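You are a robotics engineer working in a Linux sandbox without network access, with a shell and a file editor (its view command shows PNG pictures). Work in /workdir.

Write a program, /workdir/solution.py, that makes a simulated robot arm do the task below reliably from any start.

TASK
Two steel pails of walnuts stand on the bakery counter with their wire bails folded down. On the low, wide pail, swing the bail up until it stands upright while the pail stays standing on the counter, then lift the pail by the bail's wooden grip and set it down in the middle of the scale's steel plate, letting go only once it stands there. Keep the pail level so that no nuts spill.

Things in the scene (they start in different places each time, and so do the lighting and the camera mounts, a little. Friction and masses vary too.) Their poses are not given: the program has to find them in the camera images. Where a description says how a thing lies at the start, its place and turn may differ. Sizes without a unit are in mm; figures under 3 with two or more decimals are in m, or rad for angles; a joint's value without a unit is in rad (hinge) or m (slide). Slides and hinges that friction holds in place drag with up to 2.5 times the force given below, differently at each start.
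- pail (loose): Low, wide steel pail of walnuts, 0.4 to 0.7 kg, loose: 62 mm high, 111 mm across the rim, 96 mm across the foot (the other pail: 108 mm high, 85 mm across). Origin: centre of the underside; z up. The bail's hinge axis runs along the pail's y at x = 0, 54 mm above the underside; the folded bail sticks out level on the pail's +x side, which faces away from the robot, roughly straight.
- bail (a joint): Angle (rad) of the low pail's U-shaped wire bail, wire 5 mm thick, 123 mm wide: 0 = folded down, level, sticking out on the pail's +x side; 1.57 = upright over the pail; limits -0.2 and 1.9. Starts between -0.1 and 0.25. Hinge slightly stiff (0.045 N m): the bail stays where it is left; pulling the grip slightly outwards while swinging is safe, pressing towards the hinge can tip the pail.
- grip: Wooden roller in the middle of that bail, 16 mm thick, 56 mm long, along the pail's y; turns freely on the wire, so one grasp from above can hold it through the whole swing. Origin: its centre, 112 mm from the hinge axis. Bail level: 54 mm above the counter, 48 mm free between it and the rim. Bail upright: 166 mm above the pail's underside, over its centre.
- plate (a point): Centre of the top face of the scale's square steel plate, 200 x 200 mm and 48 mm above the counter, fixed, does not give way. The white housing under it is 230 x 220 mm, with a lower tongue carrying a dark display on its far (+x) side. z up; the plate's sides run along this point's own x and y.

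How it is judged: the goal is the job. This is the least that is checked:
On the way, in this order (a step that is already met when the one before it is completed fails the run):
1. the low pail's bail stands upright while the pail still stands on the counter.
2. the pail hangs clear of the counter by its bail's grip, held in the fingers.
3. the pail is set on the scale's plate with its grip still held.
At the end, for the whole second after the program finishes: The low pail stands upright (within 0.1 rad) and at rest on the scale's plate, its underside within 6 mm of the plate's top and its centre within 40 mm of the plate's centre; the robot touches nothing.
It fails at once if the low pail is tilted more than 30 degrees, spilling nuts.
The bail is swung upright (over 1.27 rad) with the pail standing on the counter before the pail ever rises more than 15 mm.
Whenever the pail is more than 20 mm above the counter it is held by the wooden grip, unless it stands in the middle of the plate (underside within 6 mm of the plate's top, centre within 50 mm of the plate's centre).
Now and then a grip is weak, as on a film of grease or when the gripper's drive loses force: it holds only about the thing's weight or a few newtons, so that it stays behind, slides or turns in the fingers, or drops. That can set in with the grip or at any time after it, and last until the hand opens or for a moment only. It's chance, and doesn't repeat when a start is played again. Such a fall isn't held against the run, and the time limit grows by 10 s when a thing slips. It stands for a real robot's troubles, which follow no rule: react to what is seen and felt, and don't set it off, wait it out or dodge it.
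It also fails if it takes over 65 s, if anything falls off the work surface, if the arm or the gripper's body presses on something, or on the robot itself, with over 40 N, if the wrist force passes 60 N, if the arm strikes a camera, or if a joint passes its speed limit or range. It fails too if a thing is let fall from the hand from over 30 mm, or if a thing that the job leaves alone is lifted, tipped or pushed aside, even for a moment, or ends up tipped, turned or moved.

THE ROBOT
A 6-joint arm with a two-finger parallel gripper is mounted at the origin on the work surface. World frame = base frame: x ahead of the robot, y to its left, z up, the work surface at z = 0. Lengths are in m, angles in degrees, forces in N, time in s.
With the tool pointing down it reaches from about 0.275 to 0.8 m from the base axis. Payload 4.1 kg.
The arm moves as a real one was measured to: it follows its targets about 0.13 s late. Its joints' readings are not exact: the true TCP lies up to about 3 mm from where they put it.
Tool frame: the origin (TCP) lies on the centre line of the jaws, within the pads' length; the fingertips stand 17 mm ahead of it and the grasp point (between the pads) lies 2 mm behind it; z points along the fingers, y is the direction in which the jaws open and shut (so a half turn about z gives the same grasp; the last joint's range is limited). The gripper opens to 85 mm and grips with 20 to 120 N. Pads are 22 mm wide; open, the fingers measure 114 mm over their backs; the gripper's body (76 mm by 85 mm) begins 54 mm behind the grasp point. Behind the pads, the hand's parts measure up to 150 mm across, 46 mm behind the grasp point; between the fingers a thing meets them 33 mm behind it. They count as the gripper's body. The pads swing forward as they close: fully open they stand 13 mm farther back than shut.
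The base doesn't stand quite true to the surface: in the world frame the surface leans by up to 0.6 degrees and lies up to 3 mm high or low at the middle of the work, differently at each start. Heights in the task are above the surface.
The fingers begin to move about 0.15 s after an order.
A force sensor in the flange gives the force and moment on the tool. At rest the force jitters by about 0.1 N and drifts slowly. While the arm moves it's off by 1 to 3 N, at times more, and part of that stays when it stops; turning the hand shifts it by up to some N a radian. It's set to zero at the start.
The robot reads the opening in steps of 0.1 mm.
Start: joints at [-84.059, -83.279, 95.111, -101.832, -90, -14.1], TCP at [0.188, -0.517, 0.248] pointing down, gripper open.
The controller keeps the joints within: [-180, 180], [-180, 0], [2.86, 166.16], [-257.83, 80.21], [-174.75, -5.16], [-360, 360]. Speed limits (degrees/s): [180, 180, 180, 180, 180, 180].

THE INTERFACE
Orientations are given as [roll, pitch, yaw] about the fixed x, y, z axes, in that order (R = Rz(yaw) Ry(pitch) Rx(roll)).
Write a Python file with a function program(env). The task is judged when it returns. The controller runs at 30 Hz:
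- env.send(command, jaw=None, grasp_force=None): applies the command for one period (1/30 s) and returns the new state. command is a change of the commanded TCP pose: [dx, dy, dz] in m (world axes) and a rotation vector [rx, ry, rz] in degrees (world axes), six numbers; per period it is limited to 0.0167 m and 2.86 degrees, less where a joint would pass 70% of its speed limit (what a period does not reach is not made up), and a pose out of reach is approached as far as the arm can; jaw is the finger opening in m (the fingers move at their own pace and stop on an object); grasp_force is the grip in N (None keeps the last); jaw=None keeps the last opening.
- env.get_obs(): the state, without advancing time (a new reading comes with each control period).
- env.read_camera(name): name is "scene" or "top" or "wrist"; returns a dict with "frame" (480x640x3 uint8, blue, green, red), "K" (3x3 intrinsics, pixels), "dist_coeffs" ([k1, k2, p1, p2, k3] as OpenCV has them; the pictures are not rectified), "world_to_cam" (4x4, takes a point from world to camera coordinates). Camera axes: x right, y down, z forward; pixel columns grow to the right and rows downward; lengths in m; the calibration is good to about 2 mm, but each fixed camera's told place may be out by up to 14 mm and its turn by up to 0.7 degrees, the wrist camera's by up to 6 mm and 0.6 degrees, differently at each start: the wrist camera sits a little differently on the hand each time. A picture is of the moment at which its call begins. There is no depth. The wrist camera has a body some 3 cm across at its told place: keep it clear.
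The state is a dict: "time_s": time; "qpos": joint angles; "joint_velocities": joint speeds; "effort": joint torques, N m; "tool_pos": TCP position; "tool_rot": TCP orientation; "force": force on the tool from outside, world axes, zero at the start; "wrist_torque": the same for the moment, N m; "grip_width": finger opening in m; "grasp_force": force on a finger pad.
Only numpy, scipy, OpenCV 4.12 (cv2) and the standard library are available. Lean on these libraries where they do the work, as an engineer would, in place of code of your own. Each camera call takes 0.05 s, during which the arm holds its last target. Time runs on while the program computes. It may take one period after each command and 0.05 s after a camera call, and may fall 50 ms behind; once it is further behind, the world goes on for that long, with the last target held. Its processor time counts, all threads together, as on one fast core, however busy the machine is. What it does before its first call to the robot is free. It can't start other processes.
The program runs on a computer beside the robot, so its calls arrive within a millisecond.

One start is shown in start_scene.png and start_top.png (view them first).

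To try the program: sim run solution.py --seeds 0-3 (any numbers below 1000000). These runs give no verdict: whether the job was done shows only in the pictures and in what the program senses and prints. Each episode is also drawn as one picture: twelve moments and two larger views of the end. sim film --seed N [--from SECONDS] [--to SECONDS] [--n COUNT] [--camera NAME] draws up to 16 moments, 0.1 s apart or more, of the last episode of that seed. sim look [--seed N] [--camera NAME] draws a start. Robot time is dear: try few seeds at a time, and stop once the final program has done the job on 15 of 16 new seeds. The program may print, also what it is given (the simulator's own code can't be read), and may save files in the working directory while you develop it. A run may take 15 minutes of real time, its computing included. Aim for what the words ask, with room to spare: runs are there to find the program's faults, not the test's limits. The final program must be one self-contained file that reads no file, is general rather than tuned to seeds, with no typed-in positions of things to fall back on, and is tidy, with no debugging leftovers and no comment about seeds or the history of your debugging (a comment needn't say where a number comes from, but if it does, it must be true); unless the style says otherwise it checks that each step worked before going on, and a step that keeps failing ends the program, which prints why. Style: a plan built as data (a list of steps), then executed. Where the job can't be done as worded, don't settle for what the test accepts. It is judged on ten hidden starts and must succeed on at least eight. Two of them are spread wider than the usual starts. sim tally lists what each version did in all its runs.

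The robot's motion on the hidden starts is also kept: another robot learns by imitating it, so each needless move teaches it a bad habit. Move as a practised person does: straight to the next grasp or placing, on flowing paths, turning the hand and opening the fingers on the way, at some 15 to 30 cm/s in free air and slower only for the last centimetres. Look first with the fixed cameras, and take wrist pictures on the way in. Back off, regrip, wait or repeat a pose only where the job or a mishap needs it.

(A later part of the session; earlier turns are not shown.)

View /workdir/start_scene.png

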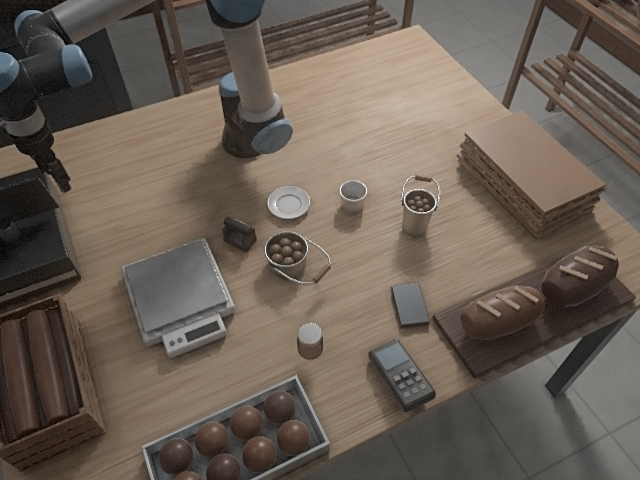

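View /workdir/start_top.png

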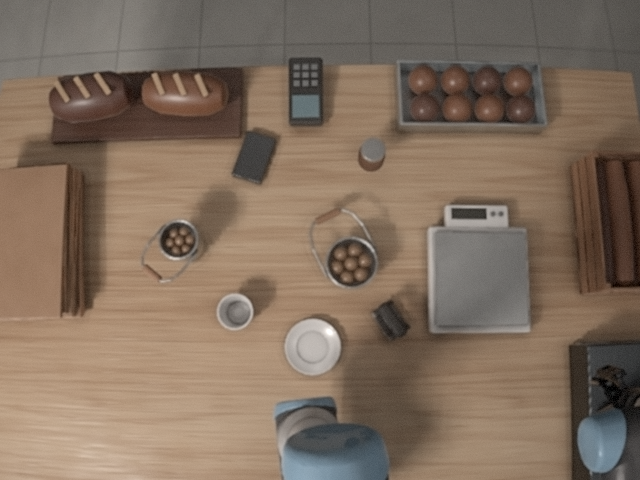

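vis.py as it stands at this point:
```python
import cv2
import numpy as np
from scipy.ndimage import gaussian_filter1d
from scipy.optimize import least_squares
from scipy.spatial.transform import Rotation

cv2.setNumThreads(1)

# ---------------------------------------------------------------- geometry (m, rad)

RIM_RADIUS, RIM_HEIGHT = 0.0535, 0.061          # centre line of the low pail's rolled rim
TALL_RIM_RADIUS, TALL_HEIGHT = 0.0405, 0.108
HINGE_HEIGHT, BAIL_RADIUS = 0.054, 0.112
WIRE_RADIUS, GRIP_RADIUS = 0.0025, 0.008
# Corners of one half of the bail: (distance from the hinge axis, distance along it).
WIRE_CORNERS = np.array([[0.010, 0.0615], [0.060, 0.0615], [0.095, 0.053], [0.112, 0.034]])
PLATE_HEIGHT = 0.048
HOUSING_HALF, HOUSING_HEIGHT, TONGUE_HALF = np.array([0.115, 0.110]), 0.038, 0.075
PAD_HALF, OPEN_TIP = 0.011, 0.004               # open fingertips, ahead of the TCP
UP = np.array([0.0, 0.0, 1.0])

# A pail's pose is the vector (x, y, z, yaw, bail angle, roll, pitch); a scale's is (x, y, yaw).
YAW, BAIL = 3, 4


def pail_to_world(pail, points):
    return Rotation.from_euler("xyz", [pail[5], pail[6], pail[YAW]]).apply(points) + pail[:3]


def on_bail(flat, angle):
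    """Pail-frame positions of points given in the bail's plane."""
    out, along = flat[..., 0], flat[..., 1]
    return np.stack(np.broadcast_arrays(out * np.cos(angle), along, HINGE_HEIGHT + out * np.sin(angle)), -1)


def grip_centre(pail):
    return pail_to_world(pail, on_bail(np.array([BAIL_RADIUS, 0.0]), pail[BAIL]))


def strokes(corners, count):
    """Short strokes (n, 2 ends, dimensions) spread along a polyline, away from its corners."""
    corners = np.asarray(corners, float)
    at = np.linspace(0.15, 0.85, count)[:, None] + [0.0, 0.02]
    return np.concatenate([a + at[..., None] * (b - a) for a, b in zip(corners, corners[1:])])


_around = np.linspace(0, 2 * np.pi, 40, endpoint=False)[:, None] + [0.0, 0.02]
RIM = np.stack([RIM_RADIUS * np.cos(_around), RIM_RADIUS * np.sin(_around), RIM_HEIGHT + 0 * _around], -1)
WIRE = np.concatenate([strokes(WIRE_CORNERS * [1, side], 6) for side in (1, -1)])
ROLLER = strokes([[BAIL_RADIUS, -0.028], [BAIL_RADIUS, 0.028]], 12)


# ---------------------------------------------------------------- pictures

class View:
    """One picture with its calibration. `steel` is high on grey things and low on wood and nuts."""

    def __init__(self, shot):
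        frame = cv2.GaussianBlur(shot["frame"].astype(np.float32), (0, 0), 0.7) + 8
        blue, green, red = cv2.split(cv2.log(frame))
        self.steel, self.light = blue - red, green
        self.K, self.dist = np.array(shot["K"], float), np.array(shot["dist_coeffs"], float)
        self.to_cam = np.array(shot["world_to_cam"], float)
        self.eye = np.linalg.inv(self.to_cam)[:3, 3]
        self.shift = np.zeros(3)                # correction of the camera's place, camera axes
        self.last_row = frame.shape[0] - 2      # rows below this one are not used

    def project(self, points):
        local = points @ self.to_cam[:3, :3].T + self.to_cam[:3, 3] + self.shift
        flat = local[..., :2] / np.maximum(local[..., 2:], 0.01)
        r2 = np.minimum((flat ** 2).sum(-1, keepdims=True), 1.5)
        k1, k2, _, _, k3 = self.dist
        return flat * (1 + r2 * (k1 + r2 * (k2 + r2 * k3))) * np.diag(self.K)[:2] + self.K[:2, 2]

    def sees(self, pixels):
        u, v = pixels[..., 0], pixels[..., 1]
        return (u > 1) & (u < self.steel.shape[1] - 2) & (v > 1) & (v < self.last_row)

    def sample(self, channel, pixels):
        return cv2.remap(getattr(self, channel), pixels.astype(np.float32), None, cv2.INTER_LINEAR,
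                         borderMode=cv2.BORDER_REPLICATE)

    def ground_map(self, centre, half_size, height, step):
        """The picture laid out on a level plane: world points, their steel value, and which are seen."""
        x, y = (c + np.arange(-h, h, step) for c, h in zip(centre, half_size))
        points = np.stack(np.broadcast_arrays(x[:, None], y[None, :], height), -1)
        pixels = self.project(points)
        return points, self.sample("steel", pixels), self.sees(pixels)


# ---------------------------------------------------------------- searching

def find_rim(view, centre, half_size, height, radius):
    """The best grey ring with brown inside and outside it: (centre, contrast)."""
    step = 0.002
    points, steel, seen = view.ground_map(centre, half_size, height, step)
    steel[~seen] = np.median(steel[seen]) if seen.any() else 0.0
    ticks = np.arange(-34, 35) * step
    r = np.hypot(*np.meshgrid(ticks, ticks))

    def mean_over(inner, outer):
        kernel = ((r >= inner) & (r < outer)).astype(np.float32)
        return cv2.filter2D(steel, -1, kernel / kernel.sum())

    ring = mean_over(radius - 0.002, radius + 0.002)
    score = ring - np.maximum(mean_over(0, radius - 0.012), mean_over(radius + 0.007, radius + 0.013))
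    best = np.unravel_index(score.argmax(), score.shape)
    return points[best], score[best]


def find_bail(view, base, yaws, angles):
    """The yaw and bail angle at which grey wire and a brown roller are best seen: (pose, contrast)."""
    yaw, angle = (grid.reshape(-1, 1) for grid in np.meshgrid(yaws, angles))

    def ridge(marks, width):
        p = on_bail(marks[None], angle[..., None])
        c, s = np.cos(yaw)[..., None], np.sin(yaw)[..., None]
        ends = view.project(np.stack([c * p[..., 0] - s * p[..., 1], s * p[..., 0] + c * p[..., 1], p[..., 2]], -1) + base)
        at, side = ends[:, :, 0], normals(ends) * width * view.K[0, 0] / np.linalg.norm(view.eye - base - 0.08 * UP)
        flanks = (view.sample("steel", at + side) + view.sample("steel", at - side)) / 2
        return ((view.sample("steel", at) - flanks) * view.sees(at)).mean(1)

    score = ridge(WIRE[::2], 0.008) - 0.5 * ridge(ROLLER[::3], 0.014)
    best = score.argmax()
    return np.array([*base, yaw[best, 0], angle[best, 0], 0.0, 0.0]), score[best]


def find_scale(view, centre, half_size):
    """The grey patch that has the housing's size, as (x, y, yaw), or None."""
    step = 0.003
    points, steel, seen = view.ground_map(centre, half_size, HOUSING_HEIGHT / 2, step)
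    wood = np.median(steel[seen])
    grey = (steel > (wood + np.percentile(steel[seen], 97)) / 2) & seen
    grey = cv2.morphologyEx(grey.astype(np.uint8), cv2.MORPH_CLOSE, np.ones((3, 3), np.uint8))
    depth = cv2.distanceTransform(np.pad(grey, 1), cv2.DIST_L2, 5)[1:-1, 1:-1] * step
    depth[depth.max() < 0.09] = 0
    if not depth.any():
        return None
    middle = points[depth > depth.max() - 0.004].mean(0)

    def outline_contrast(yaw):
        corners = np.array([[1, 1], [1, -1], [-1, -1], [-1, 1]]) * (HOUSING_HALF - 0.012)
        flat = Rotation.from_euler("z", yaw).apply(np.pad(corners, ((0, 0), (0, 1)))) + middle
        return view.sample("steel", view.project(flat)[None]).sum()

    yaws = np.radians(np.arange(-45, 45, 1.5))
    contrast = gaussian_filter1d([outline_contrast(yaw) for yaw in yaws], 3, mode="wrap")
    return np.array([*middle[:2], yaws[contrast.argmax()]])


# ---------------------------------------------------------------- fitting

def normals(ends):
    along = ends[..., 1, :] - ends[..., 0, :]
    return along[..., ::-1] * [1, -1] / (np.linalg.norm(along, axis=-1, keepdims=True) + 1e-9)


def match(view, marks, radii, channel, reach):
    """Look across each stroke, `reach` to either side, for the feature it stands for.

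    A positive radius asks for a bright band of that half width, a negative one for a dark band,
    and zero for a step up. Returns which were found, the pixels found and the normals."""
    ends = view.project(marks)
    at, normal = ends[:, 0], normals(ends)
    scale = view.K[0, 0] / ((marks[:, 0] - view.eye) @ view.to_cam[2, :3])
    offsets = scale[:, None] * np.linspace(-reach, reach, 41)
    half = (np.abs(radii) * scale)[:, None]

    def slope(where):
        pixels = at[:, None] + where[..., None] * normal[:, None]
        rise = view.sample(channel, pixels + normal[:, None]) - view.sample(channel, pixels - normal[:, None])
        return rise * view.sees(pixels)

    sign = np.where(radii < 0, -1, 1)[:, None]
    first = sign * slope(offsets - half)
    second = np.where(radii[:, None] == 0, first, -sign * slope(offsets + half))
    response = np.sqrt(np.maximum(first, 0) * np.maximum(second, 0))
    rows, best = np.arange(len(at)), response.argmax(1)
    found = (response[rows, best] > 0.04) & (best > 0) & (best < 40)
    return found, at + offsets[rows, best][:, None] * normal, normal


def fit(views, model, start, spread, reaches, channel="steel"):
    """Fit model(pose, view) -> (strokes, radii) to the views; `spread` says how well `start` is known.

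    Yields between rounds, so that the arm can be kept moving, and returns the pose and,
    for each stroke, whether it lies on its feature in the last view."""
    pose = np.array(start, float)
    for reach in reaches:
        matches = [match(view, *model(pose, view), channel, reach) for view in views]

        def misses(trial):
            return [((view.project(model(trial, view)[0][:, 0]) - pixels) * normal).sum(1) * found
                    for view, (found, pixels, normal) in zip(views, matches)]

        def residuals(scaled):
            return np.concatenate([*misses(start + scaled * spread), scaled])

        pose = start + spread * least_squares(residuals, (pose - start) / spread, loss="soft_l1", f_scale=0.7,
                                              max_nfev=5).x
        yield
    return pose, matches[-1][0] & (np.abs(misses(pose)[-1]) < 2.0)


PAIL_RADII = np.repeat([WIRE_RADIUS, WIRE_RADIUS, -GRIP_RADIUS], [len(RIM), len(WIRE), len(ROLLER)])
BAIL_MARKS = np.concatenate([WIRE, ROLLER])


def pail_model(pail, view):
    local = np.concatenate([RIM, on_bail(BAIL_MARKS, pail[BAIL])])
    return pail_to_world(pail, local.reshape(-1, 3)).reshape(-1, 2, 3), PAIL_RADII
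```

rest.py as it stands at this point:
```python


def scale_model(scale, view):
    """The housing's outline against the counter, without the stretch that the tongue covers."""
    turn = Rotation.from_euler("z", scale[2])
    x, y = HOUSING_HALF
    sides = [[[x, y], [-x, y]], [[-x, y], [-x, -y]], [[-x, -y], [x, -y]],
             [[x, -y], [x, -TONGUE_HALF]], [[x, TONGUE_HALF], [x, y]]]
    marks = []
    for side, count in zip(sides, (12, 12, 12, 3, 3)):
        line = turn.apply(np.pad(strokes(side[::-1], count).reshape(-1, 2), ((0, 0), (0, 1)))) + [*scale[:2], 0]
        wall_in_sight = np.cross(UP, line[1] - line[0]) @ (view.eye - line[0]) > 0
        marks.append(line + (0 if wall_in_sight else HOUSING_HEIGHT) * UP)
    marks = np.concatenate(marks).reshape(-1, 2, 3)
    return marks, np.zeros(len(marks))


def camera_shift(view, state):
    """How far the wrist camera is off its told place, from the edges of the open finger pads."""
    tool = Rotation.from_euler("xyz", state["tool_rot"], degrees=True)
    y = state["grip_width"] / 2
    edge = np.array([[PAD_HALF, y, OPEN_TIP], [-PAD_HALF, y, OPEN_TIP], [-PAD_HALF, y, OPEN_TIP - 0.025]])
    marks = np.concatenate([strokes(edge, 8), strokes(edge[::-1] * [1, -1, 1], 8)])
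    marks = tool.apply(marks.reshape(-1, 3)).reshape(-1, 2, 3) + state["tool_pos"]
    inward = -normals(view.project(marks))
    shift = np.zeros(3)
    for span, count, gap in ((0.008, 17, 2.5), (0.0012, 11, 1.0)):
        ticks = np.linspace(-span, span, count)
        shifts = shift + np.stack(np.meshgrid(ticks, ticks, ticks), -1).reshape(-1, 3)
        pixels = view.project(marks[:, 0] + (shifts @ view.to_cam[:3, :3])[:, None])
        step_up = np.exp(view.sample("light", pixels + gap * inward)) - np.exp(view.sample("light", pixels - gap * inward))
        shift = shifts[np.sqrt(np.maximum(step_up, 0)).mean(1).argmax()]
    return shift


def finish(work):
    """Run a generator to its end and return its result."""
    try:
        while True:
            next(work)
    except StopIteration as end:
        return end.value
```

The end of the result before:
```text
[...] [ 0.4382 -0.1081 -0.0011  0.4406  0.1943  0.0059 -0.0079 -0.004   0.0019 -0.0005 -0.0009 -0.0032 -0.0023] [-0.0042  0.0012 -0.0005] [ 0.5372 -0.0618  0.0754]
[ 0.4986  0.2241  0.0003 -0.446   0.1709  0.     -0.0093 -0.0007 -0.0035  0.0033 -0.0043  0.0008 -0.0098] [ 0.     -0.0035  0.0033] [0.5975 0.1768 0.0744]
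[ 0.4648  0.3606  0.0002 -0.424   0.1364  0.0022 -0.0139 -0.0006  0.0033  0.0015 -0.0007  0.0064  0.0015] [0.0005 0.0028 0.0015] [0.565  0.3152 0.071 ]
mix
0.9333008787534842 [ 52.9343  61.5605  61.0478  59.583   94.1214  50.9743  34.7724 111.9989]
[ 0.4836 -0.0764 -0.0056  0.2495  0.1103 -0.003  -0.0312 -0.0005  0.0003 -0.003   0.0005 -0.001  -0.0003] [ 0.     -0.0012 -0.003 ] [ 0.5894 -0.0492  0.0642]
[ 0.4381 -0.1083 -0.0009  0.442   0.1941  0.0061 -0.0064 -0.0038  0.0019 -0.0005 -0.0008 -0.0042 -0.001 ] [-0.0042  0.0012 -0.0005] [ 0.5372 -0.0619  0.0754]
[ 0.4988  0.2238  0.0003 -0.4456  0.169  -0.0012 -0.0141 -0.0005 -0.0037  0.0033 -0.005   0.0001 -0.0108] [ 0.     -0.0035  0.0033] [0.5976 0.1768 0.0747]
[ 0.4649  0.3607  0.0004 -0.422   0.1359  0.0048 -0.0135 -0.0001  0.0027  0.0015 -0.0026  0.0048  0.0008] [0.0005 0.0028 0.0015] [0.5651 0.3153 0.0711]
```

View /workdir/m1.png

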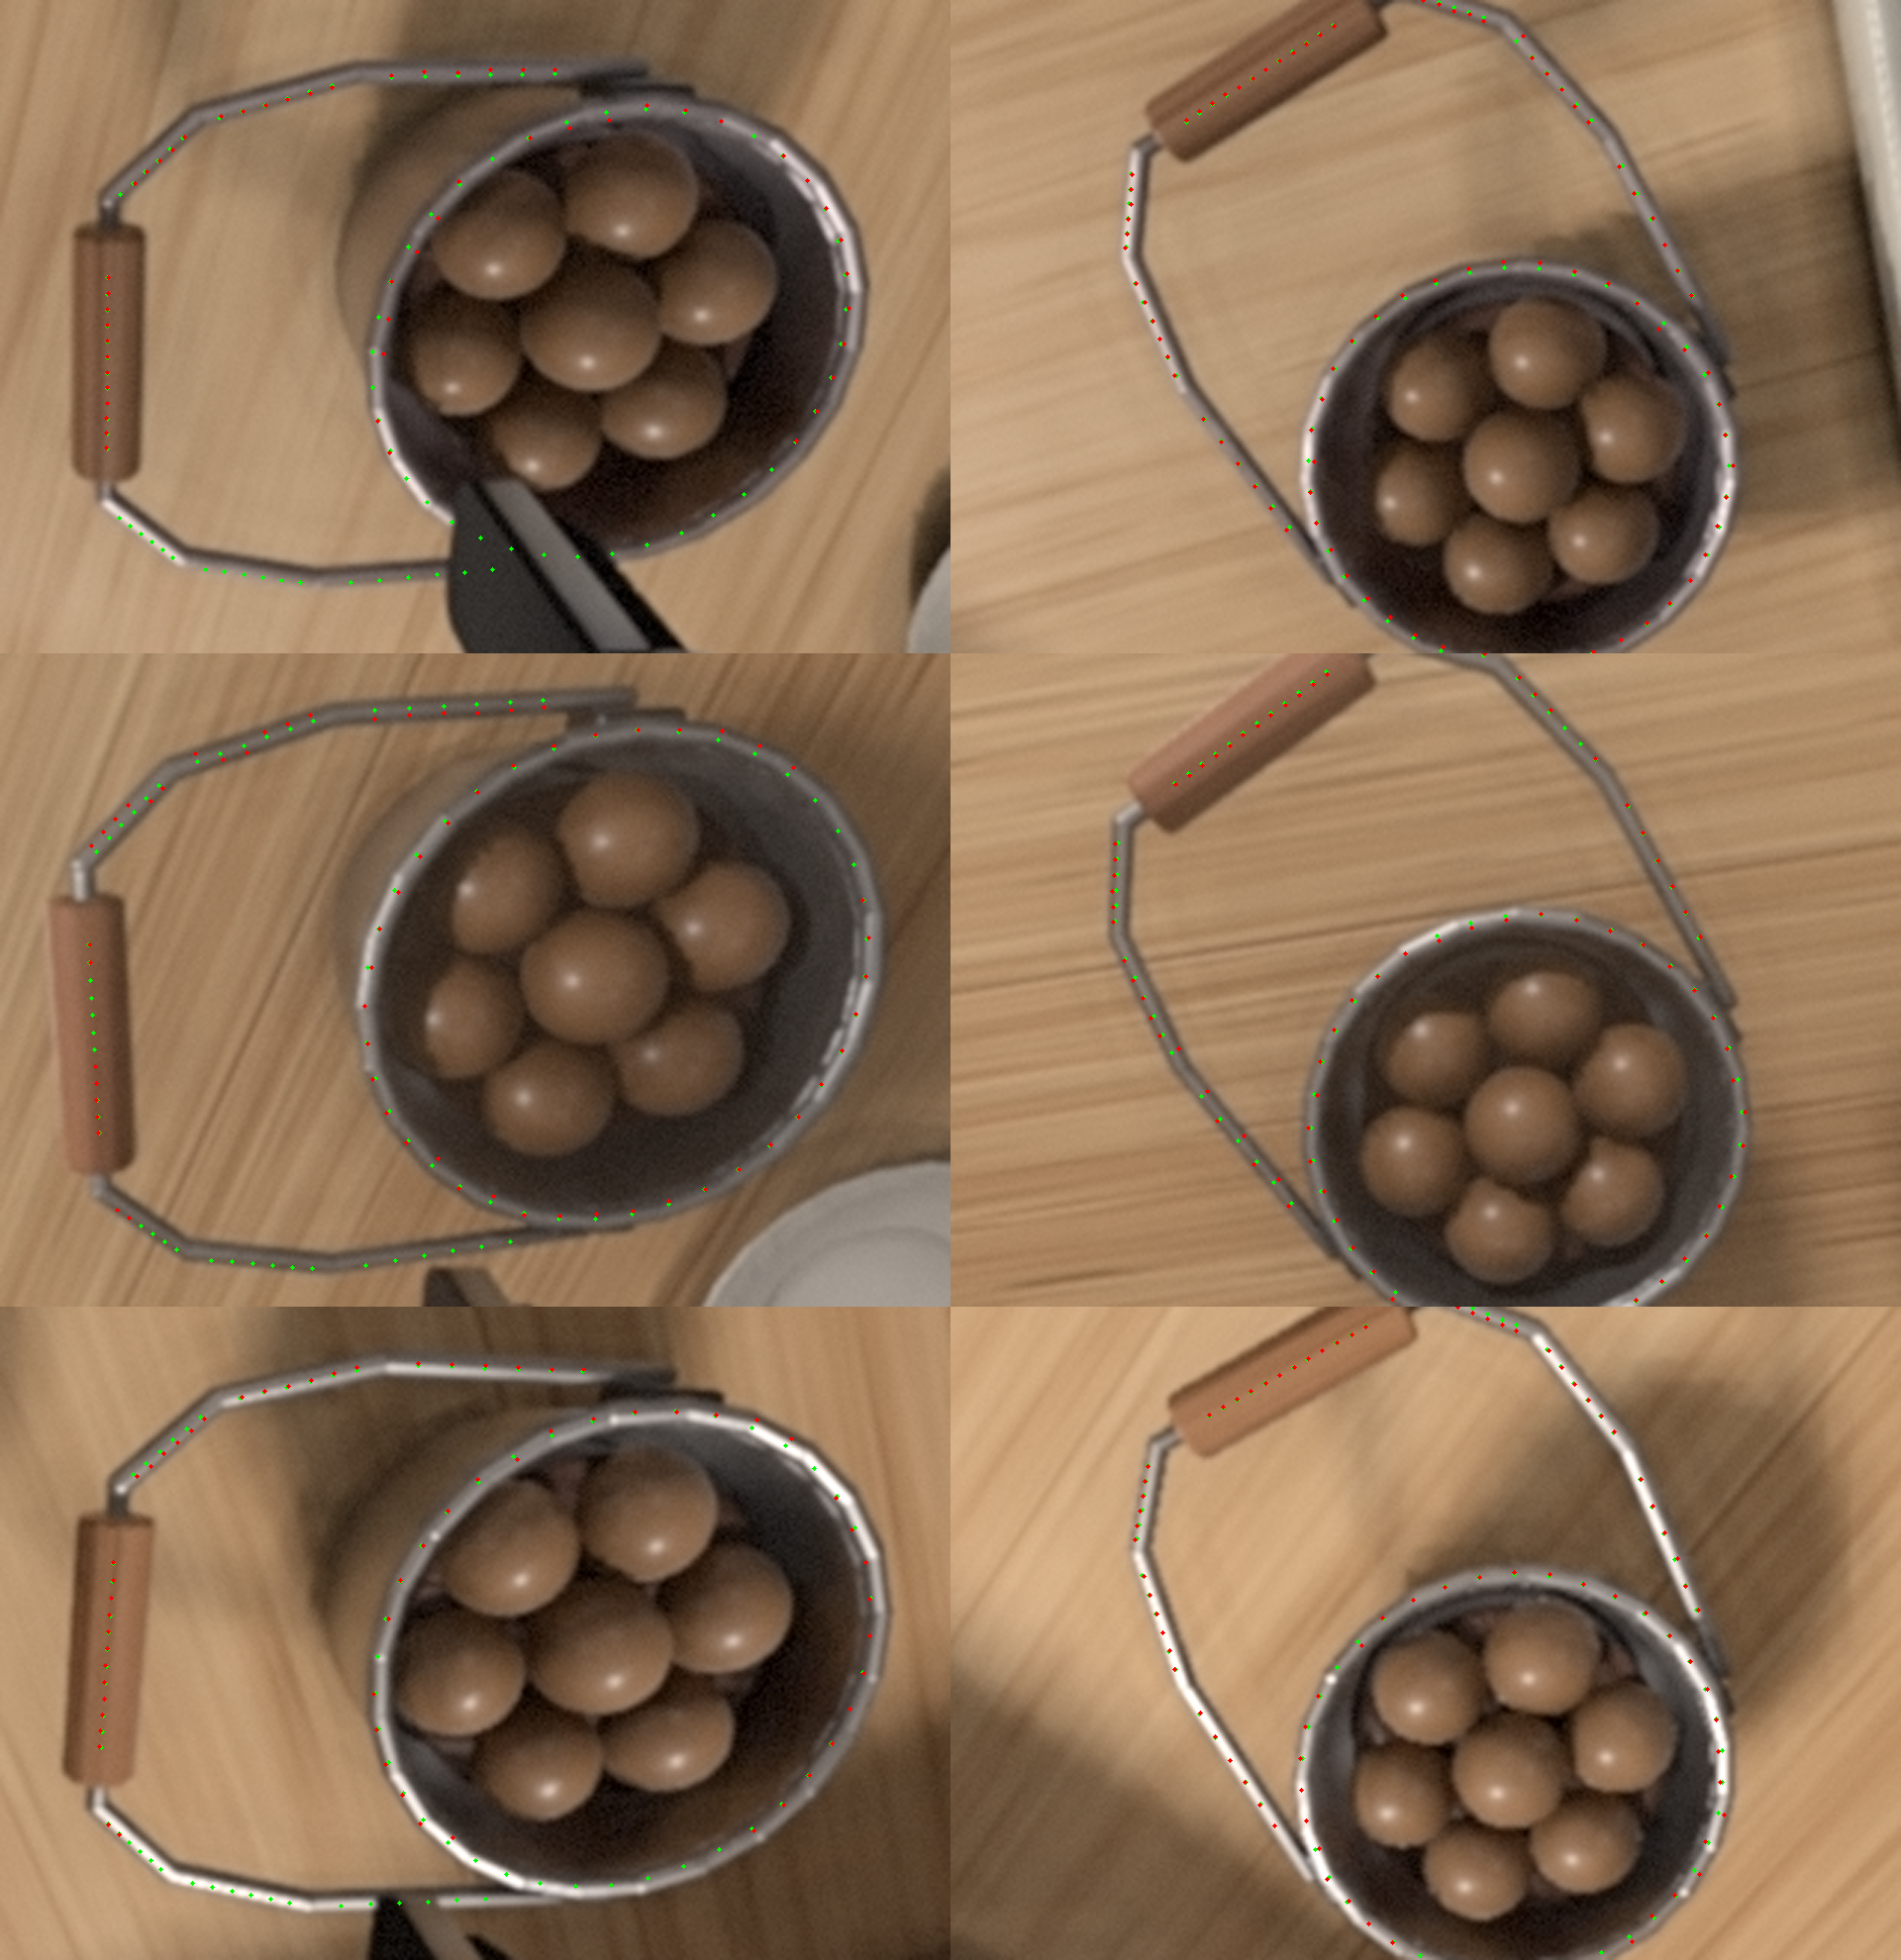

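```bash
cd /workdir; cat > solution.py <<'E'
"""Swing up the low pail's bail, lift the pail by its wooden grip and stand it on the scale.

The top camera finds the things, the wrist camera refines the pail's pose on the way in, and the
finger opening and the wrist force tell how the grip and the set-down are going. PLAN, at the end
of the file, lists the steps. Units are m, rad, N and s.
"""
from dataclasses import dataclass
from functools import reduce
from typing import Callable

import cv2
import numpy as np
from scipy.optimize import least_squares
from scipy.spatial.transform import Rotation

cv2.setNumThreads(1)

# ---------------------------------------------------------------- the things

RIM_RADIUS, RIM_HEIGHT = 0.0525, 0.061          # centre line of the low pail's rolled rim
TALL_RIM_RADIUS, TALL_HEIGHT = 0.040, 0.108
HINGE_HEIGHT, BAIL_RADIUS, UPRIGHT = 0.054, 0.112, np.pi / 2
RIM_TUBE, WIRE_RADIUS, GRIP_RADIUS = 0.003, 0.0025, 0.008
# Corners of one half of the bail: (distance from the hinge axis, distance along it).
WIRE_CORNERS = np.array([[0.010, 0.059], [0.0615, 0.059], [0.094, 0.051], [0.112, 0.035]])
PLATE_HEIGHT, PLATE_HALF = 0.048, 0.100
HOUSING_HALF, HOUSING_HEIGHT, TONGUE_HALF = np.array([0.115, 0.110]), 0.038, 0.075
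WORK_AREA = (0.52, 0.0), (0.30, 0.62)           # centre and half size of the searched counter
UP = np.array([0.0, 0.0, 1.0])

# A pail's pose is (x, y, z, yaw, bail angle, roll, pitch), a scale's (x, y, yaw).
YAW, BAIL = 3, 4
STANDING = np.array([0.01, 0.01, 0.005, 0.1, 0.2, 0.0005, 0.0005])   # how well a first guess is known
FALLEN = np.array([0.01, 0.01, 0.02, 0.2, 0.2, 0.05, 0.05])

# ---------------------------------------------------------------- the hand

PAD_HALF, OPEN_TIP, SHUT_TIP = 0.011, 0.004, 0.017   # pad half width; fingertips ahead of the TCP
GRASP_POINT = 0.002                             # behind the TCP
JAW_OPEN, GRIP_FORCE = 0.052, 40.0
PERIOD, MAX_STEP, MAX_TURN, ARM_LAG = 1 / 30, 0.016, np.radians(2.8), 0.13
FREE_SPEED, CARRY_SPEED, TOUCH_SPEED = 0.30, 0.27, 0.025
PENDULUM_PERIOD = 0.75                          # speed ramps of this length leave no swing behind


class StepFailed(Exception):
    """A step's check did not hold."""


def pail_to_world(pail, points):
    return Rotation.from_euler("xyz", [pail[5], pail[6], pail[YAW]]).apply(points) + pail[:3]


def on_bail(flat, angle):
    """Pail-frame positions of points given in the bail's plane."""
    out, along = flat[..., 0], flat[..., 1]
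    return np.stack(np.broadcast_arrays(out * np.cos(angle), along, HINGE_HEIGHT + out * np.sin(angle)), -1)


def grip_centre(pail, angle=None):
    return pail_to_world(pail, on_bail(np.array([BAIL_RADIUS, 0.0]), pail[BAIL] if angle is None else angle))


def strokes(corners, count):
    """Short strokes (n, 2 ends, dimensions) spread along a polyline, away from its corners."""
    corners = np.asarray(corners, float)
    at = np.linspace(0.15, 0.85, count)[:, None] + [0.0, 0.02]
    return np.concatenate([a + at[..., None] * (b - a) for a, b in zip(corners, corners[1:])])


AROUND = np.linspace(0, 2 * np.pi, 40, endpoint=False)[:, None] + [0.0, 0.02]
RIM = np.stack(np.broadcast_arrays(RIM_RADIUS * np.cos(AROUND), RIM_RADIUS * np.sin(AROUND), RIM_HEIGHT), -1)
WIRE = np.concatenate([strokes(WIRE_CORNERS * [1, side], 6) for side in (1, -1)])
ROLLER = strokes([[BAIL_RADIUS, -0.028], [BAIL_RADIUS, 0.028]], 12)
PAIL_RADII = np.repeat([RIM_TUBE, WIRE_RADIUS, -GRIP_RADIUS], [len(RIM), len(WIRE), len(ROLLER)])


def pail_model(pail, view):
    """Rim, wire and roller as strokes, with their radii."""
    local = np.concatenate([RIM, on_bail(WIRE, pail[BAIL]), on_bail(ROLLER, pail[BAIL])])
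    return pail_to_world(pail, local.reshape(-1, 3)).reshape(-1, 2, 3), PAIL_RADII


def scale_model(scale, view):
    """The housing's outline against the counter, without the stretch that the tongue covers."""
    x, y = HOUSING_HALF
    sides = [([[-x, y, 0], [x, y, 0]], 12), ([[-x, -y, 0], [-x, y, 0]], 12), ([[x, -y, 0], [-x, -y, 0]], 12),
             ([[x, -TONGUE_HALF, 0], [x, -y, 0]], 3), ([[x, y, 0], [x, TONGUE_HALF, 0]], 3)]
    marks = []
    for side, count in sides:
        a, b = Rotation.from_euler("z", scale[2]).apply(side) + [scale[0], scale[1], 0]
        wall_in_sight = np.cross(UP, b - a) @ (view.eye - a) > 0
        marks.append(strokes([a, b], count) + (0 if wall_in_sight else HOUSING_HEIGHT) * UP)
    marks = np.concatenate(marks)
    return marks, np.zeros(len(marks))


# ---------------------------------------------------------------- seeing

class View:
    """One picture with its calibration. `steel` is high on grey things and low on wood and nuts."""

    def __init__(self, shot, shift=(0.0, 0.0, 0.0)):
        frame = cv2.GaussianBlur(shot["frame"].astype(np.float32), (0, 0), 0.7) + 8
        blue, self.light, red = cv2.split(frame)
        self.steel = cv2.log(blue / red)
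        self.K, self.dist = np.array(shot["K"], float), np.array(shot["dist_coeffs"], float)
        self.to_cam = np.array(shot["world_to_cam"], float)
        self.to_cam[:3, 3] += shift
        self.eye = np.linalg.inv(self.to_cam)[:3, 3]
        self.last_row = frame.shape[0] - 2      # rows below this one are not used

    def project(self, points):
        """Pixels of an array of world points (quicker than cv2.projectPoints, which adds Jacobians)."""
        local = points @ self.to_cam[:3, :3].T + self.to_cam[:3, 3]
        flat = local[..., :2] / np.maximum(local[..., 2:], 0.01)
        r2 = np.minimum((flat ** 2).sum(-1, keepdims=True), 1.5)
        k1, k2, _, _, k3 = self.dist
        return flat * (1 + r2 * (k1 + r2 * (k2 + r2 * k3))) * np.diag(self.K)[:2] + self.K[:2, 2]

    def sees(self, pixels):
        u, v = pixels[..., 0], pixels[..., 1]
        return (u > 1) & (u < self.steel.shape[1] - 2) & (v > 1) & (v < self.last_row)

    def ground_map(self, centre, half_size, height, step):
        """The picture laid out on a level plane: world points, their steel value, and which are seen."""
        x, y = (c + np.arange(-h, h, step) for c, h in zip(centre, half_size))
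        points = np.stack(np.broadcast_arrays(x[:, None], y[None, :], height), -1)
        pixels = self.project(points)
        return points, sample(self.steel, pixels), self.sees(pixels)


def sample(image, pixels):
    return cv2.remap(image, pixels.astype(np.float32), None, cv2.INTER_LINEAR, borderMode=cv2.BORDER_REPLICATE)


def normals(ends):
    along = ends[..., 1, :] - ends[..., 0, :]
    return along[..., ::-1] * [1, -1] / (np.linalg.norm(along, axis=-1, keepdims=True) + 1e-9)


def find_rim(view, centre, half_size, height, radius):
    """The best grey ring with brown inside and outside it: (centre, contrast)."""
    step = 0.002
    points, steel, seen = view.ground_map(centre, half_size, height, step)
    steel[~seen] = np.median(steel[seen]) if seen.any() else 0.0
    ticks = np.arange(-34, 35) * step
    r = np.hypot(*np.meshgrid(ticks, ticks))

    def mean_over(inner, outer):
        kernel = ((r >= inner) & (r < outer)).astype(np.float32)
        return cv2.filter2D(steel, -1, kernel / kernel.sum())

    ring = mean_over(radius - 0.002, radius + 0.002)
    score = ring - np.maximum(mean_over(0, radius - 0.012), mean_over(radius + 0.007, radius + 0.013))
    best = np.unravel_index(score.argmax(), score.shape)
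    return points[best], score[best]


def find_bail(view, rim, yaws, angles):
    """The pose of the pail with this rim centre that shows grey wire and a brown roller best."""
    base = rim - RIM_HEIGHT * UP
    yaw, angle = (grid.reshape(-1, 1, 1) for grid in np.meshgrid(yaws, angles))
    cos, sin = np.cos(yaw), np.sin(yaw)

    def ridge(marks, width):
        x, y, z = np.moveaxis(on_bail(marks, angle), -1, 0)
        ends = view.project(np.stack([cos * x - sin * y, sin * x + cos * y, z], -1) + base)
        at, side = ends[:, :, 0], normals(ends) * width * view.K[0, 0] / np.linalg.norm(view.eye - rim)
        flanks = (sample(view.steel, at + side) + sample(view.steel, at - side)) / 2
        return ((sample(view.steel, at) - flanks) * view.sees(at)).mean(1)

    best = np.argmax(ridge(WIRE[::2], 0.008) - 0.5 * ridge(ROLLER[::3], 0.014))
    return np.array([*base, yaw.flat[best], angle.flat[best], 0.0, 0.0])


def find_scale(view):
    """The middle of the widest grey patch and the turn of its outline, or None if it is too small."""
    step = 0.003
    points, steel, seen = view.ground_map(*WORK_AREA, HOUSING_HEIGHT / 2, step)
    grey = (steel > np.percentile(steel[seen], [50, 97]).mean()) & seen
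    grey = cv2.morphologyEx(grey.astype(np.uint8), cv2.MORPH_CLOSE, np.ones((3, 3), np.uint8))
    depth = cv2.distanceTransform(np.pad(grey, 1), cv2.DIST_L2, 5)[1:-1, 1:-1] * step
    if depth.max() < 0.9 * PLATE_HALF:
        return None
    middle = points[depth > depth.max() - 0.004].mean(0)
    near = np.linalg.norm(points - middle, axis=-1) < np.linalg.norm(HOUSING_HALF)
    core = points[near & (depth > 0.045)][:, :2]
    turn = cv2.minAreaRect(core.astype(np.float32))[2]
    return np.array([*middle[:2], np.radians((turn + 45) % 90 - 45)])


def camera_shift(view, state):
    """How far the wrist camera is off its told place, from the edges of the fully open pads."""
    y = state["grip_width"] / 2
    edge = np.array([[PAD_HALF, y, OPEN_TIP], [-PAD_HALF, y, OPEN_TIP], [-PAD_HALF, y, OPEN_TIP - 0.025]])
    marks = np.concatenate([strokes(edge, 8), strokes(edge[::-1] * [1, -1, 1], 8)])
    marks = tool_to_world(state, marks.reshape(-1, 3)).reshape(-1, 2, 3)
    inward = -normals(view.project(marks))
    shift = np.zeros(3)
    for span, count, gap in ((0.008, 17, 2.5), (0.0012, 11, 1.0)):
        ticks = np.linspace(-span, span, count)
        shifts = shift + np.stack(np.meshgrid(ticks, ticks, ticks), -1).reshape(-1, 3)
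        pixels = view.project(marks[:, 0] + (shifts @ view.to_cam[:3, :3])[:, None])
        rise = sample(view.light, pixels + gap * inward) - sample(view.light, pixels - gap * inward)
        shift = shifts[np.sqrt(np.maximum(rise, 0)).mean(1).argmax()]
    return shift


def match(view, marks, radii, reach):
    """Look across each stroke, `reach` to either side, for the feature it stands for.

    A positive radius asks for a grey band of that half width, a negative one for a brown band,
    and zero for a step from brown to grey. Returns which were found, where, and the normals."""
    ends = view.project(marks)
    at, normal = ends[:, 0], normals(ends)
    pixels_per_m = (view.K[0, 0] / ((marks[:, 0] - view.eye) @ view.to_cam[2, :3]))[:, None]
    offsets, radius = pixels_per_m * np.linspace(-reach, reach, 41), pixels_per_m * radii[:, None]

    def slope(where):
        pixels = at[:, None] + where[..., None] * normal[:, None]
        rise = sample(view.steel, pixels + normal[:, None]) - sample(view.steel, pixels - normal[:, None])
        return rise * view.sees(pixels)

    rise = slope(offsets - radius)
    fall = np.where(radius == 0, rise, -slope(offsets + radius))
    response = np.sqrt(np.maximum(rise, 0) * np.maximum(fall, 0))
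    rows, best = np.arange(len(at)), response.argmax(1)
    found = (response[rows, best] > 0.03) & (best > 0) & (best < 40)
    return found, at + offsets[rows, best][:, None] * normal, normal


def fit(views, model, start, spread, reaches):
    """Fit model(pose, view) to the views; `spread` says how well each part of `start` is known.

    A generator that pauses between rounds, so that the arm can be kept moving. It returns the
    pose and, for each stroke, whether it lies on its feature in one of the views."""
    pose = start
    for reach in reaches:
        matches = [match(view, *model(pose, view), reach) for view in views]

        def misses(trial):
            return np.array([((view.project(model(trial, view)[0][:, 0]) - pixels) * normal).sum(1) * found
                             for view, (found, pixels, normal) in zip(views, matches)])

        def residuals(scaled):
            miss = misses(start + scaled * spread).ravel()
            return np.concatenate([miss / (1 + miss ** 2) ** 0.25, scaled])

        pose = start + spread * least_squares(residuals, (pose - start) / spread, max_nfev=4).x
        yield
    found = np.array([m[0] for m in matches])
    return pose, (found & (np.abs(misses(pose)) < 2.0)).any(0)


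def fit_pail(views, guess, spread):
    """Like fit, but returns the pose, or None unless both the rim and the bail bear it out."""
    pail, agrees = yield from fit(views, pail_model, guess, spread, (0.006, 0.003, 0.002))
    return pail if min(agrees[:len(RIM)].mean(), agrees[len(RIM):].mean()) > 0.3 else None


def finish(work):
    """Run a generator to its end and return its result."""
    try:
        while True:
            next(work)
    except StopIteration as end:
        return end.value


# ---------------------------------------------------------------- moving

def tool_to_world(state, points):
    return Rotation.from_euler("xyz", state["tool_rot"], degrees=True).apply(points) + state["tool_pos"]


class Ease:
    """Progress from 0 to 1 over time: steady for `cruise` seconds, rounded off by each ramp."""

    def __init__(self, cruise, *ramps):
        tick = 0.005
        speed = reduce(np.convolve, [np.ones(max(1, round(span / tick))) for span in (cruise, *ramps)])
        self.progress = np.concatenate([[0.0], np.cumsum(speed) / speed.sum()])
        self.times = tick * np.arange(len(self.progress))
        self.duration = self.times[-1]

    def __call__(self, t):
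        return np.interp(t, self.times, self.progress)

    def time_at(self, progress):
        return np.interp(progress, self.progress, self.times)


class Arm:
    """The arm with the tool pointing down. A hand pose is (x, y, z, yaw)."""

    def __init__(self, env):
        self.env = env
        self.state = env.get_obs()
        self.target = np.array([*self.state["tool_pos"], np.radians(self.state["tool_rot"][2])])
        self.camera_shift = np.zeros(3)

    @property
    def position(self):
        return np.array(self.state["tool_pos"])

    def step(self, pose=None, jaw=None):
        """Head for the pose for one period."""
        change = np.zeros(4) if pose is None else pose - self.target
        change /= max(1.0, np.linalg.norm(change[:3]) / MAX_STEP, abs(change[3]) / MAX_TURN)
        self.target = self.target + change
        self.state = self.env.send([*change[:3], 0.0, 0.0, np.degrees(change[3])], jaw=jaw, grasp_force=GRIP_FORCE)

    def ticks(self, duration):
        """The time since the start, once for each period of a move."""
        for count in range(1, int(np.ceil(duration / PERIOD)) + 1):
            yield count * PERIOD

    def wait(self, duration, jaw=None):
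        for _ in self.ticks(duration):
            self.step(jaw=jaw)

    def move(self, offset, speed=0.2):
        start, ease = self.target, Ease(np.linalg.norm(offset) / speed, 0.25, 0.1)
        for t in self.ticks(ease.duration + ARM_LAG):
            self.step(start + ease(t) * np.append(offset, 0.0))

    def set_jaw(self, opening):
        """Order the opening and wait until the fingers have reached it or stopped."""
        widths = []
        for t in self.ticks(1.5):
            self.step(jaw=opening)
            widths.append(self.state["grip_width"])
            if abs(widths[-1] - opening) < 0.006 or (t > 0.3 and np.ptp(widths[-3:]) < 0.0003):
                return

    def holds_grip(self):
        return abs(self.state["grip_width"] - 2 * GRIP_RADIUS) < 0.005

    def wrist_view(self):
        """A wrist picture, corrected for the camera's mount and cut off at the fingertips."""
        state = self.env.get_obs()
        view = View(self.env.read_camera("wrist"), self.camera_shift)
        tip = np.interp(state["grip_width"], [0.0, 0.05, 0.085], [SHUT_TIP, 0.013, OPEN_TIP])
        view.last_row = view.project(tool_to_world(state, [PAD_HALF, 0.0, tip]))[1]
        return view


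# ---------------------------------------------------------------- the steps

class Job:
    """The steps of the plan and what they know about the scene. Each raises StepFailed if its check fails."""

    def __init__(self, env):
        self.env, self.arm = env, Arm(env)
        self.pail = self.scale = self.tall_pail = None
        self.surveyed_at = None                 # where the top camera saw the pail, until the wrist has too
        self.spread = STANDING
        self.views = []                         # wrist pictures of the pail as it now stands

    def survey(self):
        top = View(self.env.read_camera("top"))
        self.arm.camera_shift = camera_shift(View(self.env.read_camera("wrist")), self.arm.state)
        rim, contrast = find_rim(top, *WORK_AREA, RIM_HEIGHT, RIM_RADIUS)
        scale = find_scale(top)
        if contrast < 0.06 or scale is None:
            raise StepFailed("the top camera does not show both the low pail and the scale")
        self.pail = find_bail(top, rim, np.radians(np.arange(-90, 90, 2)), [0.0, 0.15])
        self.surveyed_at = self.pail[:2]
        self.tall_pail = find_rim(top, *WORK_AREA, TALL_HEIGHT, TALL_RIM_RADIUS)[0][:2]
        self.scale = finish(fit([top], scale_model, scale, np.array([0.02, 0.02, 0.2]), (0.02, 0.008)))[0]

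    def grasp_pose(self):
        """The hand over the roller, jaws across it, by the smaller of the two turns that do so."""
        yaw = self.arm.target[3]
        yaw += (self.pail[YAW] - yaw) % np.pi - np.pi / 2
        return np.append(grip_centre(self.pail) - GRASP_POINT * UP, yaw)

    def refine_pail(self):
        """Take a wrist picture and improve the pail's pose with it; pauses like fit."""
        view, guess = self.arm.wrist_view(), self.pail
        if not self.views:
            rim, _ = find_rim(view, guess[:2], (0.11, 0.11), guess[2] + RIM_HEIGHT, RIM_RADIUS)
            guess = find_bail(view, rim, guess[YAW] + np.arange(-0.24, 0.25, 0.03),
                              guess[BAIL] + np.arange(-0.25, 0.26, 0.05))
        yield
        pail = yield from fit_pail(self.views + [view], guess, self.spread)
        if pail is not None:
            self.pail = pail
            self.views.append(view)

    def reach(self):
        """One flowing move over to the roller and down around it, steered by two wrist pictures."""
        arm, start = self.arm, self.arm.target
        aim = goal = self.grasp_pose()
        distance = np.linalg.norm((goal - start)[:2])
        across = Ease(max(distance / FREE_SPEED, abs(goal[3] - start[3]) / 1.0), 0.45, 0.15)
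        down = Ease((start[2] - goal[2]) / 0.19, 0.55, 0.2)
        first_look = across.time_at(1 - 0.02 / max(distance, 0.02)) + ARM_LAG
        delay = max(0.0, first_look - 0.4)
        looks = [first_look, max(first_look + 0.2, delay + down.time_at(0.45))]
        work = iter(())
        for t in arm.ticks(max(across.duration, delay + down.duration)):
            if next(work, "idle") == "idle" and looks and t >= looks[0]:
                looks.pop(0)
                work = self.refine_pail()
                next(work)
            if not self.views and arm.target[2] - goal[2] < 0.05:
                raise StepFailed("the wrist camera does not show the pail where it was expected")
            aim = aim + 0.35 * (self.grasp_pose() - aim)
            goal = goal + 0.35 * (aim - goal)
            progress = np.array([across(t), across(t), down(t - delay), across(t)])
            arm.step(start + progress * (goal - start), jaw=JAW_OPEN)
        if self.surveyed_at is not None:
            # The top camera's error at the pail is much the same at the other things.
            error = self.pail[:2] - self.surveyed_at
            self.scale[:2] += error
            self.tall_pail += error
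            self.surveyed_at = None

    def grasp(self):
        self.arm.set_jaw(0.0)
        if not self.arm.holds_grip():
            raise StepFailed("the fingers did not close on the wooden grip")

    def check_hold(self):
        if not self.arm.holds_grip():
            raise StepFailed("the wooden grip slipped out of the fingers")

    def swing(self):
        """Lead the roller along its circle about the hinge until the bail is upright."""
        arm, start, angle = self.arm, self.arm.target, self.pail[BAIL]
        if abs(UPRIGHT - angle) < 0.06:
            return
        ease = Ease(abs(UPRIGHT - angle) * BAIL_RADIUS / 0.17, 0.35, 0.15)
        for t in arm.ticks(ease.duration + ARM_LAG):
            travel = grip_centre(self.pail, angle + ease(t) * (UPRIGHT - angle)) - grip_centre(self.pail)
            arm.step(start + np.append(travel, 0.0))
            self.check_hold()
        self.pail[BAIL] = UPRIGHT
        seen = finish(fit_pail([arm.wrist_view()], self.pail, self.spread))
        if seen is not None:
            self.pail = seen
        if abs(self.pail[BAIL] - UPRIGHT) > 0.15:
            raise StepFailed("the bail is not upright")

    def carry(self):
        """Up, across and down to just above the plate, in one move that does not set the pail swinging."""
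        arm, start = self.arm, self.arm.target
        way = self.scale[:2] - start[:2]
        distance = np.linalg.norm(way)
        along = np.clip((self.tall_pail - start[:2]) @ way / distance ** 2, 0, 1)
        passes_tall_pail = np.linalg.norm(start[:2] + along * way - self.tall_pail) < 0.19
        clearance = TALL_HEIGHT + 0.045 if passes_tall_pail else 0.105
        above_plate = PLATE_HEIGHT + 0.015
        if distance < PLATE_HALF:
            clearance = above_plate + 0.01
        rise, fall = clearance - self.pail[2], clearance - above_plate
        up, down = Ease(rise / 0.22, 0.35, 0.15), Ease(fall / 0.15, 0.35, 0.15)
        across = Ease(max(distance / CARRY_SPEED, 0.3), PENDULUM_PERIOD, 0.2)
        across_from = max(0.0, up.time_at(0.9) - across.time_at(0.006 / max(distance, 0.006)))
        down_from = across_from + across.time_at(1 - 0.04 / max(distance, 0.04))
        self.hanging_force = []
        for t in arm.ticks(max(across_from + across.duration, down_from + down.duration)):
            height = rise * up(t) - fall * down(t - down_from)
            arm.step(start + [*(way * across(t - across_from)), height, 0.0])
            self.hanging_force.append(arm.state["force"][2])
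            self.check_hold()

    def set_down(self):
        """Lower the pail until the plate takes its weight."""
        arm = self.arm
        hanging = np.median(self.hanging_force[-20:])
        for _ in arm.ticks(0.035 / TOUCH_SPEED):
            arm.step(arm.target - [0, 0, TOUCH_SPEED * PERIOD, 0])
            self.check_hold()
            if arm.state["force"][2] - hanging > 3.0:
                arm.step(np.array([*arm.target[:2], arm.position[2] - 0.0005, arm.target[3]]))
                arm.wait(0.15)
                return
        raise StepFailed("the pail did not meet the plate")

    def release(self):
        arm = self.arm
        self.pail[:3] += arm.position + GRASP_POINT * UP - grip_centre(self.pail)
        arm.set_jaw(JAW_OPEN)
        arm.move(0.06 * UP)
        seen = finish(fit_pail([arm.wrist_view()], self.pail, FALLEN))
        if seen is None:
            raise StepFailed("the pail is not seen where it was set down")
        self.pail = seen
        if np.linalg.norm(seen[:2] - self.scale[:2]) > 0.025 or abs(seen[2] - PLATE_HEIGHT) > 0.02:
            raise StepFailed("the pail does not stand in the middle of the plate")

    def find_again(self):
        raise SystemExit


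@dataclass(frozen=True)
class Step:
    name: str
    action: Callable[[Job], None]
    on_failure: str                             # the step to go on with if this one fails
    then: str = None                            # the step after it, if not the next in the list


PLAN = [
    Step("survey", Job.survey, on_failure="survey"),
    Step("reach", Job.reach, on_failure="find again"),
    Step("grasp", Job.grasp, on_failure="find again"),
    Step("swing", Job.swing, on_failure="find again"),
    Step("carry", Job.carry, on_failure="find again"),
    Step("set down", Job.set_down, on_failure="find again"),
    Step("release", Job.release, on_failure="find again", then="done"),
    Step("find again", Job.find_again, on_failure="find again", then="reach"),
]
MAX_FAILURES = 3                                # of any one step


def program(env):
    job, names = Job(env), [step.name for step in PLAN]
    failures = dict.fromkeys(names, 0)
    name = names[0]
    while name != "done":
        index = names.index(name)
        step = PLAN[index]
        try:
            step.action(job)
            name = step.then or names[index + 1]
        except StepFailed as reason:
            failures[name] += 1
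            print(f"Step '{name}' failed: {reason}.")
            if failures[name] >= MAX_FAILURES:
                print(f"Giving up: '{name}' failed {MAX_FAILURES} times.")
                return
            name = step.on_failure
    print("The pail stands on the scale.")
E
sed -i 's/        raise SystemExit/        raise StepFailed("todo")/' solution.py
cat > wrap.txt <<'E'

import pickle,time as _time
_program=program
class _Env:
    def __init__(s,e): s.e=e;s.log=[];s.shots=[];s.step=''
    def get_obs(s): return s.e.get_obs()
    def send(s,c,**k):
        o=s.e.send(c,**k);s.log.append((s.step,c,o));return o
    def read_camera(s,n):
        o=s.e.get_obs();c=s.e.read_camera(n);s.shots.append((s.step,n,o,c));return c
def program(env):
    global PLAN,fit
    np.set_printoptions(precision=4,suppress=True,linewidth=170)
    e=_Env(env)
    _fit=fit
    def fit(*a):
        r=yield from _fit(*a);g=r[1]
        print('     fit',len(a[0]),r[0],np.round([g[:40].mean(),g[40:].mean()],2));return r
    def w(st):
        def f(job):
            e.step=st.name
            try: st.action(job)
            finally:
                o=job.arm.state;print('%-9s t=%.2f'%(st.name,o['time_s']),o['tool_pos'],'F',np.round(o['force'],1),'w',round(o['grip_width'],4),round(o['grasp_force'],1),job.scale if st.name in('reach',) else '',job.arm.camera_shift if st.name=='survey' else '')
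        return Step(st.name,f,st.on_failure,st.then)
    PLAN=[w(s) for s in PLAN]
    try: _program(e)
    finally:
        tag='%d'%(_time.time()*1000%1e8);print('tag',tag)
        pickle.dump((e.log,e.shots),open('d/r_%s.pkl'%tag,'wb'))
E
cat > go.sh <<'E'
cat solution.py wrap.txt > dbg.py; sim run dbg.py --seeds $1
E
sh go.sh 0-1
```

```text
seed 0: ran (14.62 s, 0.05 s of it while the program computed)
  peaks (forces smoothed over 0.04 s; joint_speed as a share of its limit): {'wrist_N': 19.0, 'joint_speed': 0.34}
  printed:
         fit 1 [ 0.5352 -0.3374  0.1691] [0. 0.]
    survey    t=0.00 [ 0.1885 -0.5167  0.2483] F [0. 0. 0.] w 0.0854 0.0  [ 0.0018  0.0022 -0.0012]
         fit 1 [ 0.4947  0.2305  0.0019 -0.5841 -0.0628 -0.     -0.    ] [0.95 0.96]
         fit 2 [ 0.4945  0.2305  0.0019 -0.5817 -0.0662 -0.     -0.    ] [0.98 0.96]
    reach     t=4.72 [0.5878 0.1691 0.0471] F [ 3.7 -2.9  0.3] w 0.0519 0.0 [ 0.5237 -0.3389  0.1691] 
    grasp     t=5.22 [0.5879 0.1691 0.0464] F [ 3.4 -3.5 -0. ] w 0.0147 38.9  
         fit 1 [ 0.4888  0.2359  0.0019 -0.5862  1.4829 -0.     -0.    ] [0.62 0.25]
    swing     t=6.95 [0.4957 0.2303 0.1676] F [ 4.2 -5.8 18.8] w 0.0147 40.7  
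    carry     t=11.20 [ 0.5235 -0.3387  0.2281] F [ 3.2 -2.4 -5.7] w 0.0147 39.0  
    set down  t=12.07 [ 0.524  -0.3391  0.2131] F [ 5.9 -3.3  5.1] w 0.0147 40.0  
         fit 1 [ 0.5199 -0.3326  0.0438 -0.5611  1.5052  0.0114 -0.0034] [0.25 0.29]
    release   t=13.27 [ 0.5237 -0.3389  0.2723] F [ 3.4 -3.3 -1.1] w 0.0519 0.0  
    Step 'release' failed: the pail is not seen where it was set down.
    find again t=13.27 [ 0.5237 -0.3389  0.2723] F [ 3.4 -3.3 -1.1] w 0.0519 0.0  
    Step 'find again' failed: todo.
    find again t=13.27 [ 0.5237 -0.3389  0.2723] F [ 3.4 -3.3 -1.1] w 0.0519 0.0  
    Step 'find again' failed: todo.
    find again t=13.27 [ 0.5237 -0.3389  0.2723] F [ 3.4 -3.3 -1.1] w 0.0519 0.0  
    Step 'find again' failed: todo.
    Giving up: 'find again' failed 3 times.
    tag 13747723
seed 1: ran (11.76 s, 0.06 s of it while the program computed)
  peaks (forces smoothed over 0.04 s; joint_speed as a share of its limit): {'wrist_N': 21.69, 'joint_speed': 0.21}
  printed:
         fit 1 [ 0.5088 -0.3915 -0.1   ] [0.05 0.  ]
    survey    t=0.00 [ 0.1885 -0.5167  0.2483] F [0. 0. 0.] w 0.0854 0.0  [-0.0042  0.0012 -0.0008]
         fit 1 [ 0.4382 -0.1078 -0.0003  0.4394  0.207   0.     -0.    ] [1. 1.]
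         fit 2 [ 0.4383 -0.1079 -0.0002  0.436   0.2042  0.     -0.    ] [1.   0.98]
    reach     t=3.99 [ 0.5376 -0.0616  0.0752] F [-0.3  0.6  0.3] w 0.0519 0.0 [ 0.5191 -0.4094 -0.1   ] 
    grasp     t=4.49 [ 0.5377 -0.0616  0.0745] F [-0.   0.7 -0.4] w 0.0145 38.9  
         fit 1 [ 0.4353 -0.1067 -0.0072  0.3481  1.5163  0.     -0.    ] [0.15 0.12]
    swing     t=6.03 [ 0.4397 -0.108   0.1653] F [ 3.3  5.5 20.3] w 0.0145 41.1  
    carry     t=8.84 [ 0.5189 -0.4092  0.2276] F [ 0.5 -0.  -5.3] w 0.0145 39.1  
    set down  t=9.21 [ 0.519  -0.4092  0.2237] F [ 0.7  0.  -5.1] w 0.0145 39.1  
         fit 1 [ 0.509  -0.4158  0.0586  0.4114  1.4714  0.0123 -0.0098] [0.   0.29]
    release   t=10.41 [ 0.5192 -0.4094  0.2842] F [0.7 0.6 0.1] w 0.0519 0.0  
    Step 'release' failed: the pail is not seen where it was set down.
    find again t=10.41 [ 0.5192 -0.4094  0.2842] F [0.7 0.6 0.1] w 0.0519 0.0  
    Step 'find again' failed: todo.
    find again t=10.41 [ 0.5192 -0.4094  0.2842] F [0.7 0.6 0.1] w 0.0519 0.0  
    Step 'find again' failed: todo.
    find again t=10.41 [ 0.5192 -0.4094  0.2842] F [0.7 0.6 0.1] w 0.0519 0.0  
    Step 'find again' failed: todo.
    Giving up: 'find again' failed 3 times.
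    tag 13745901
seed 0 drawn, picture: /workdir/pics/film_8_0.png
seed 1 drawn, picture: /workdir/pics/film_8_1.png
2 run
```

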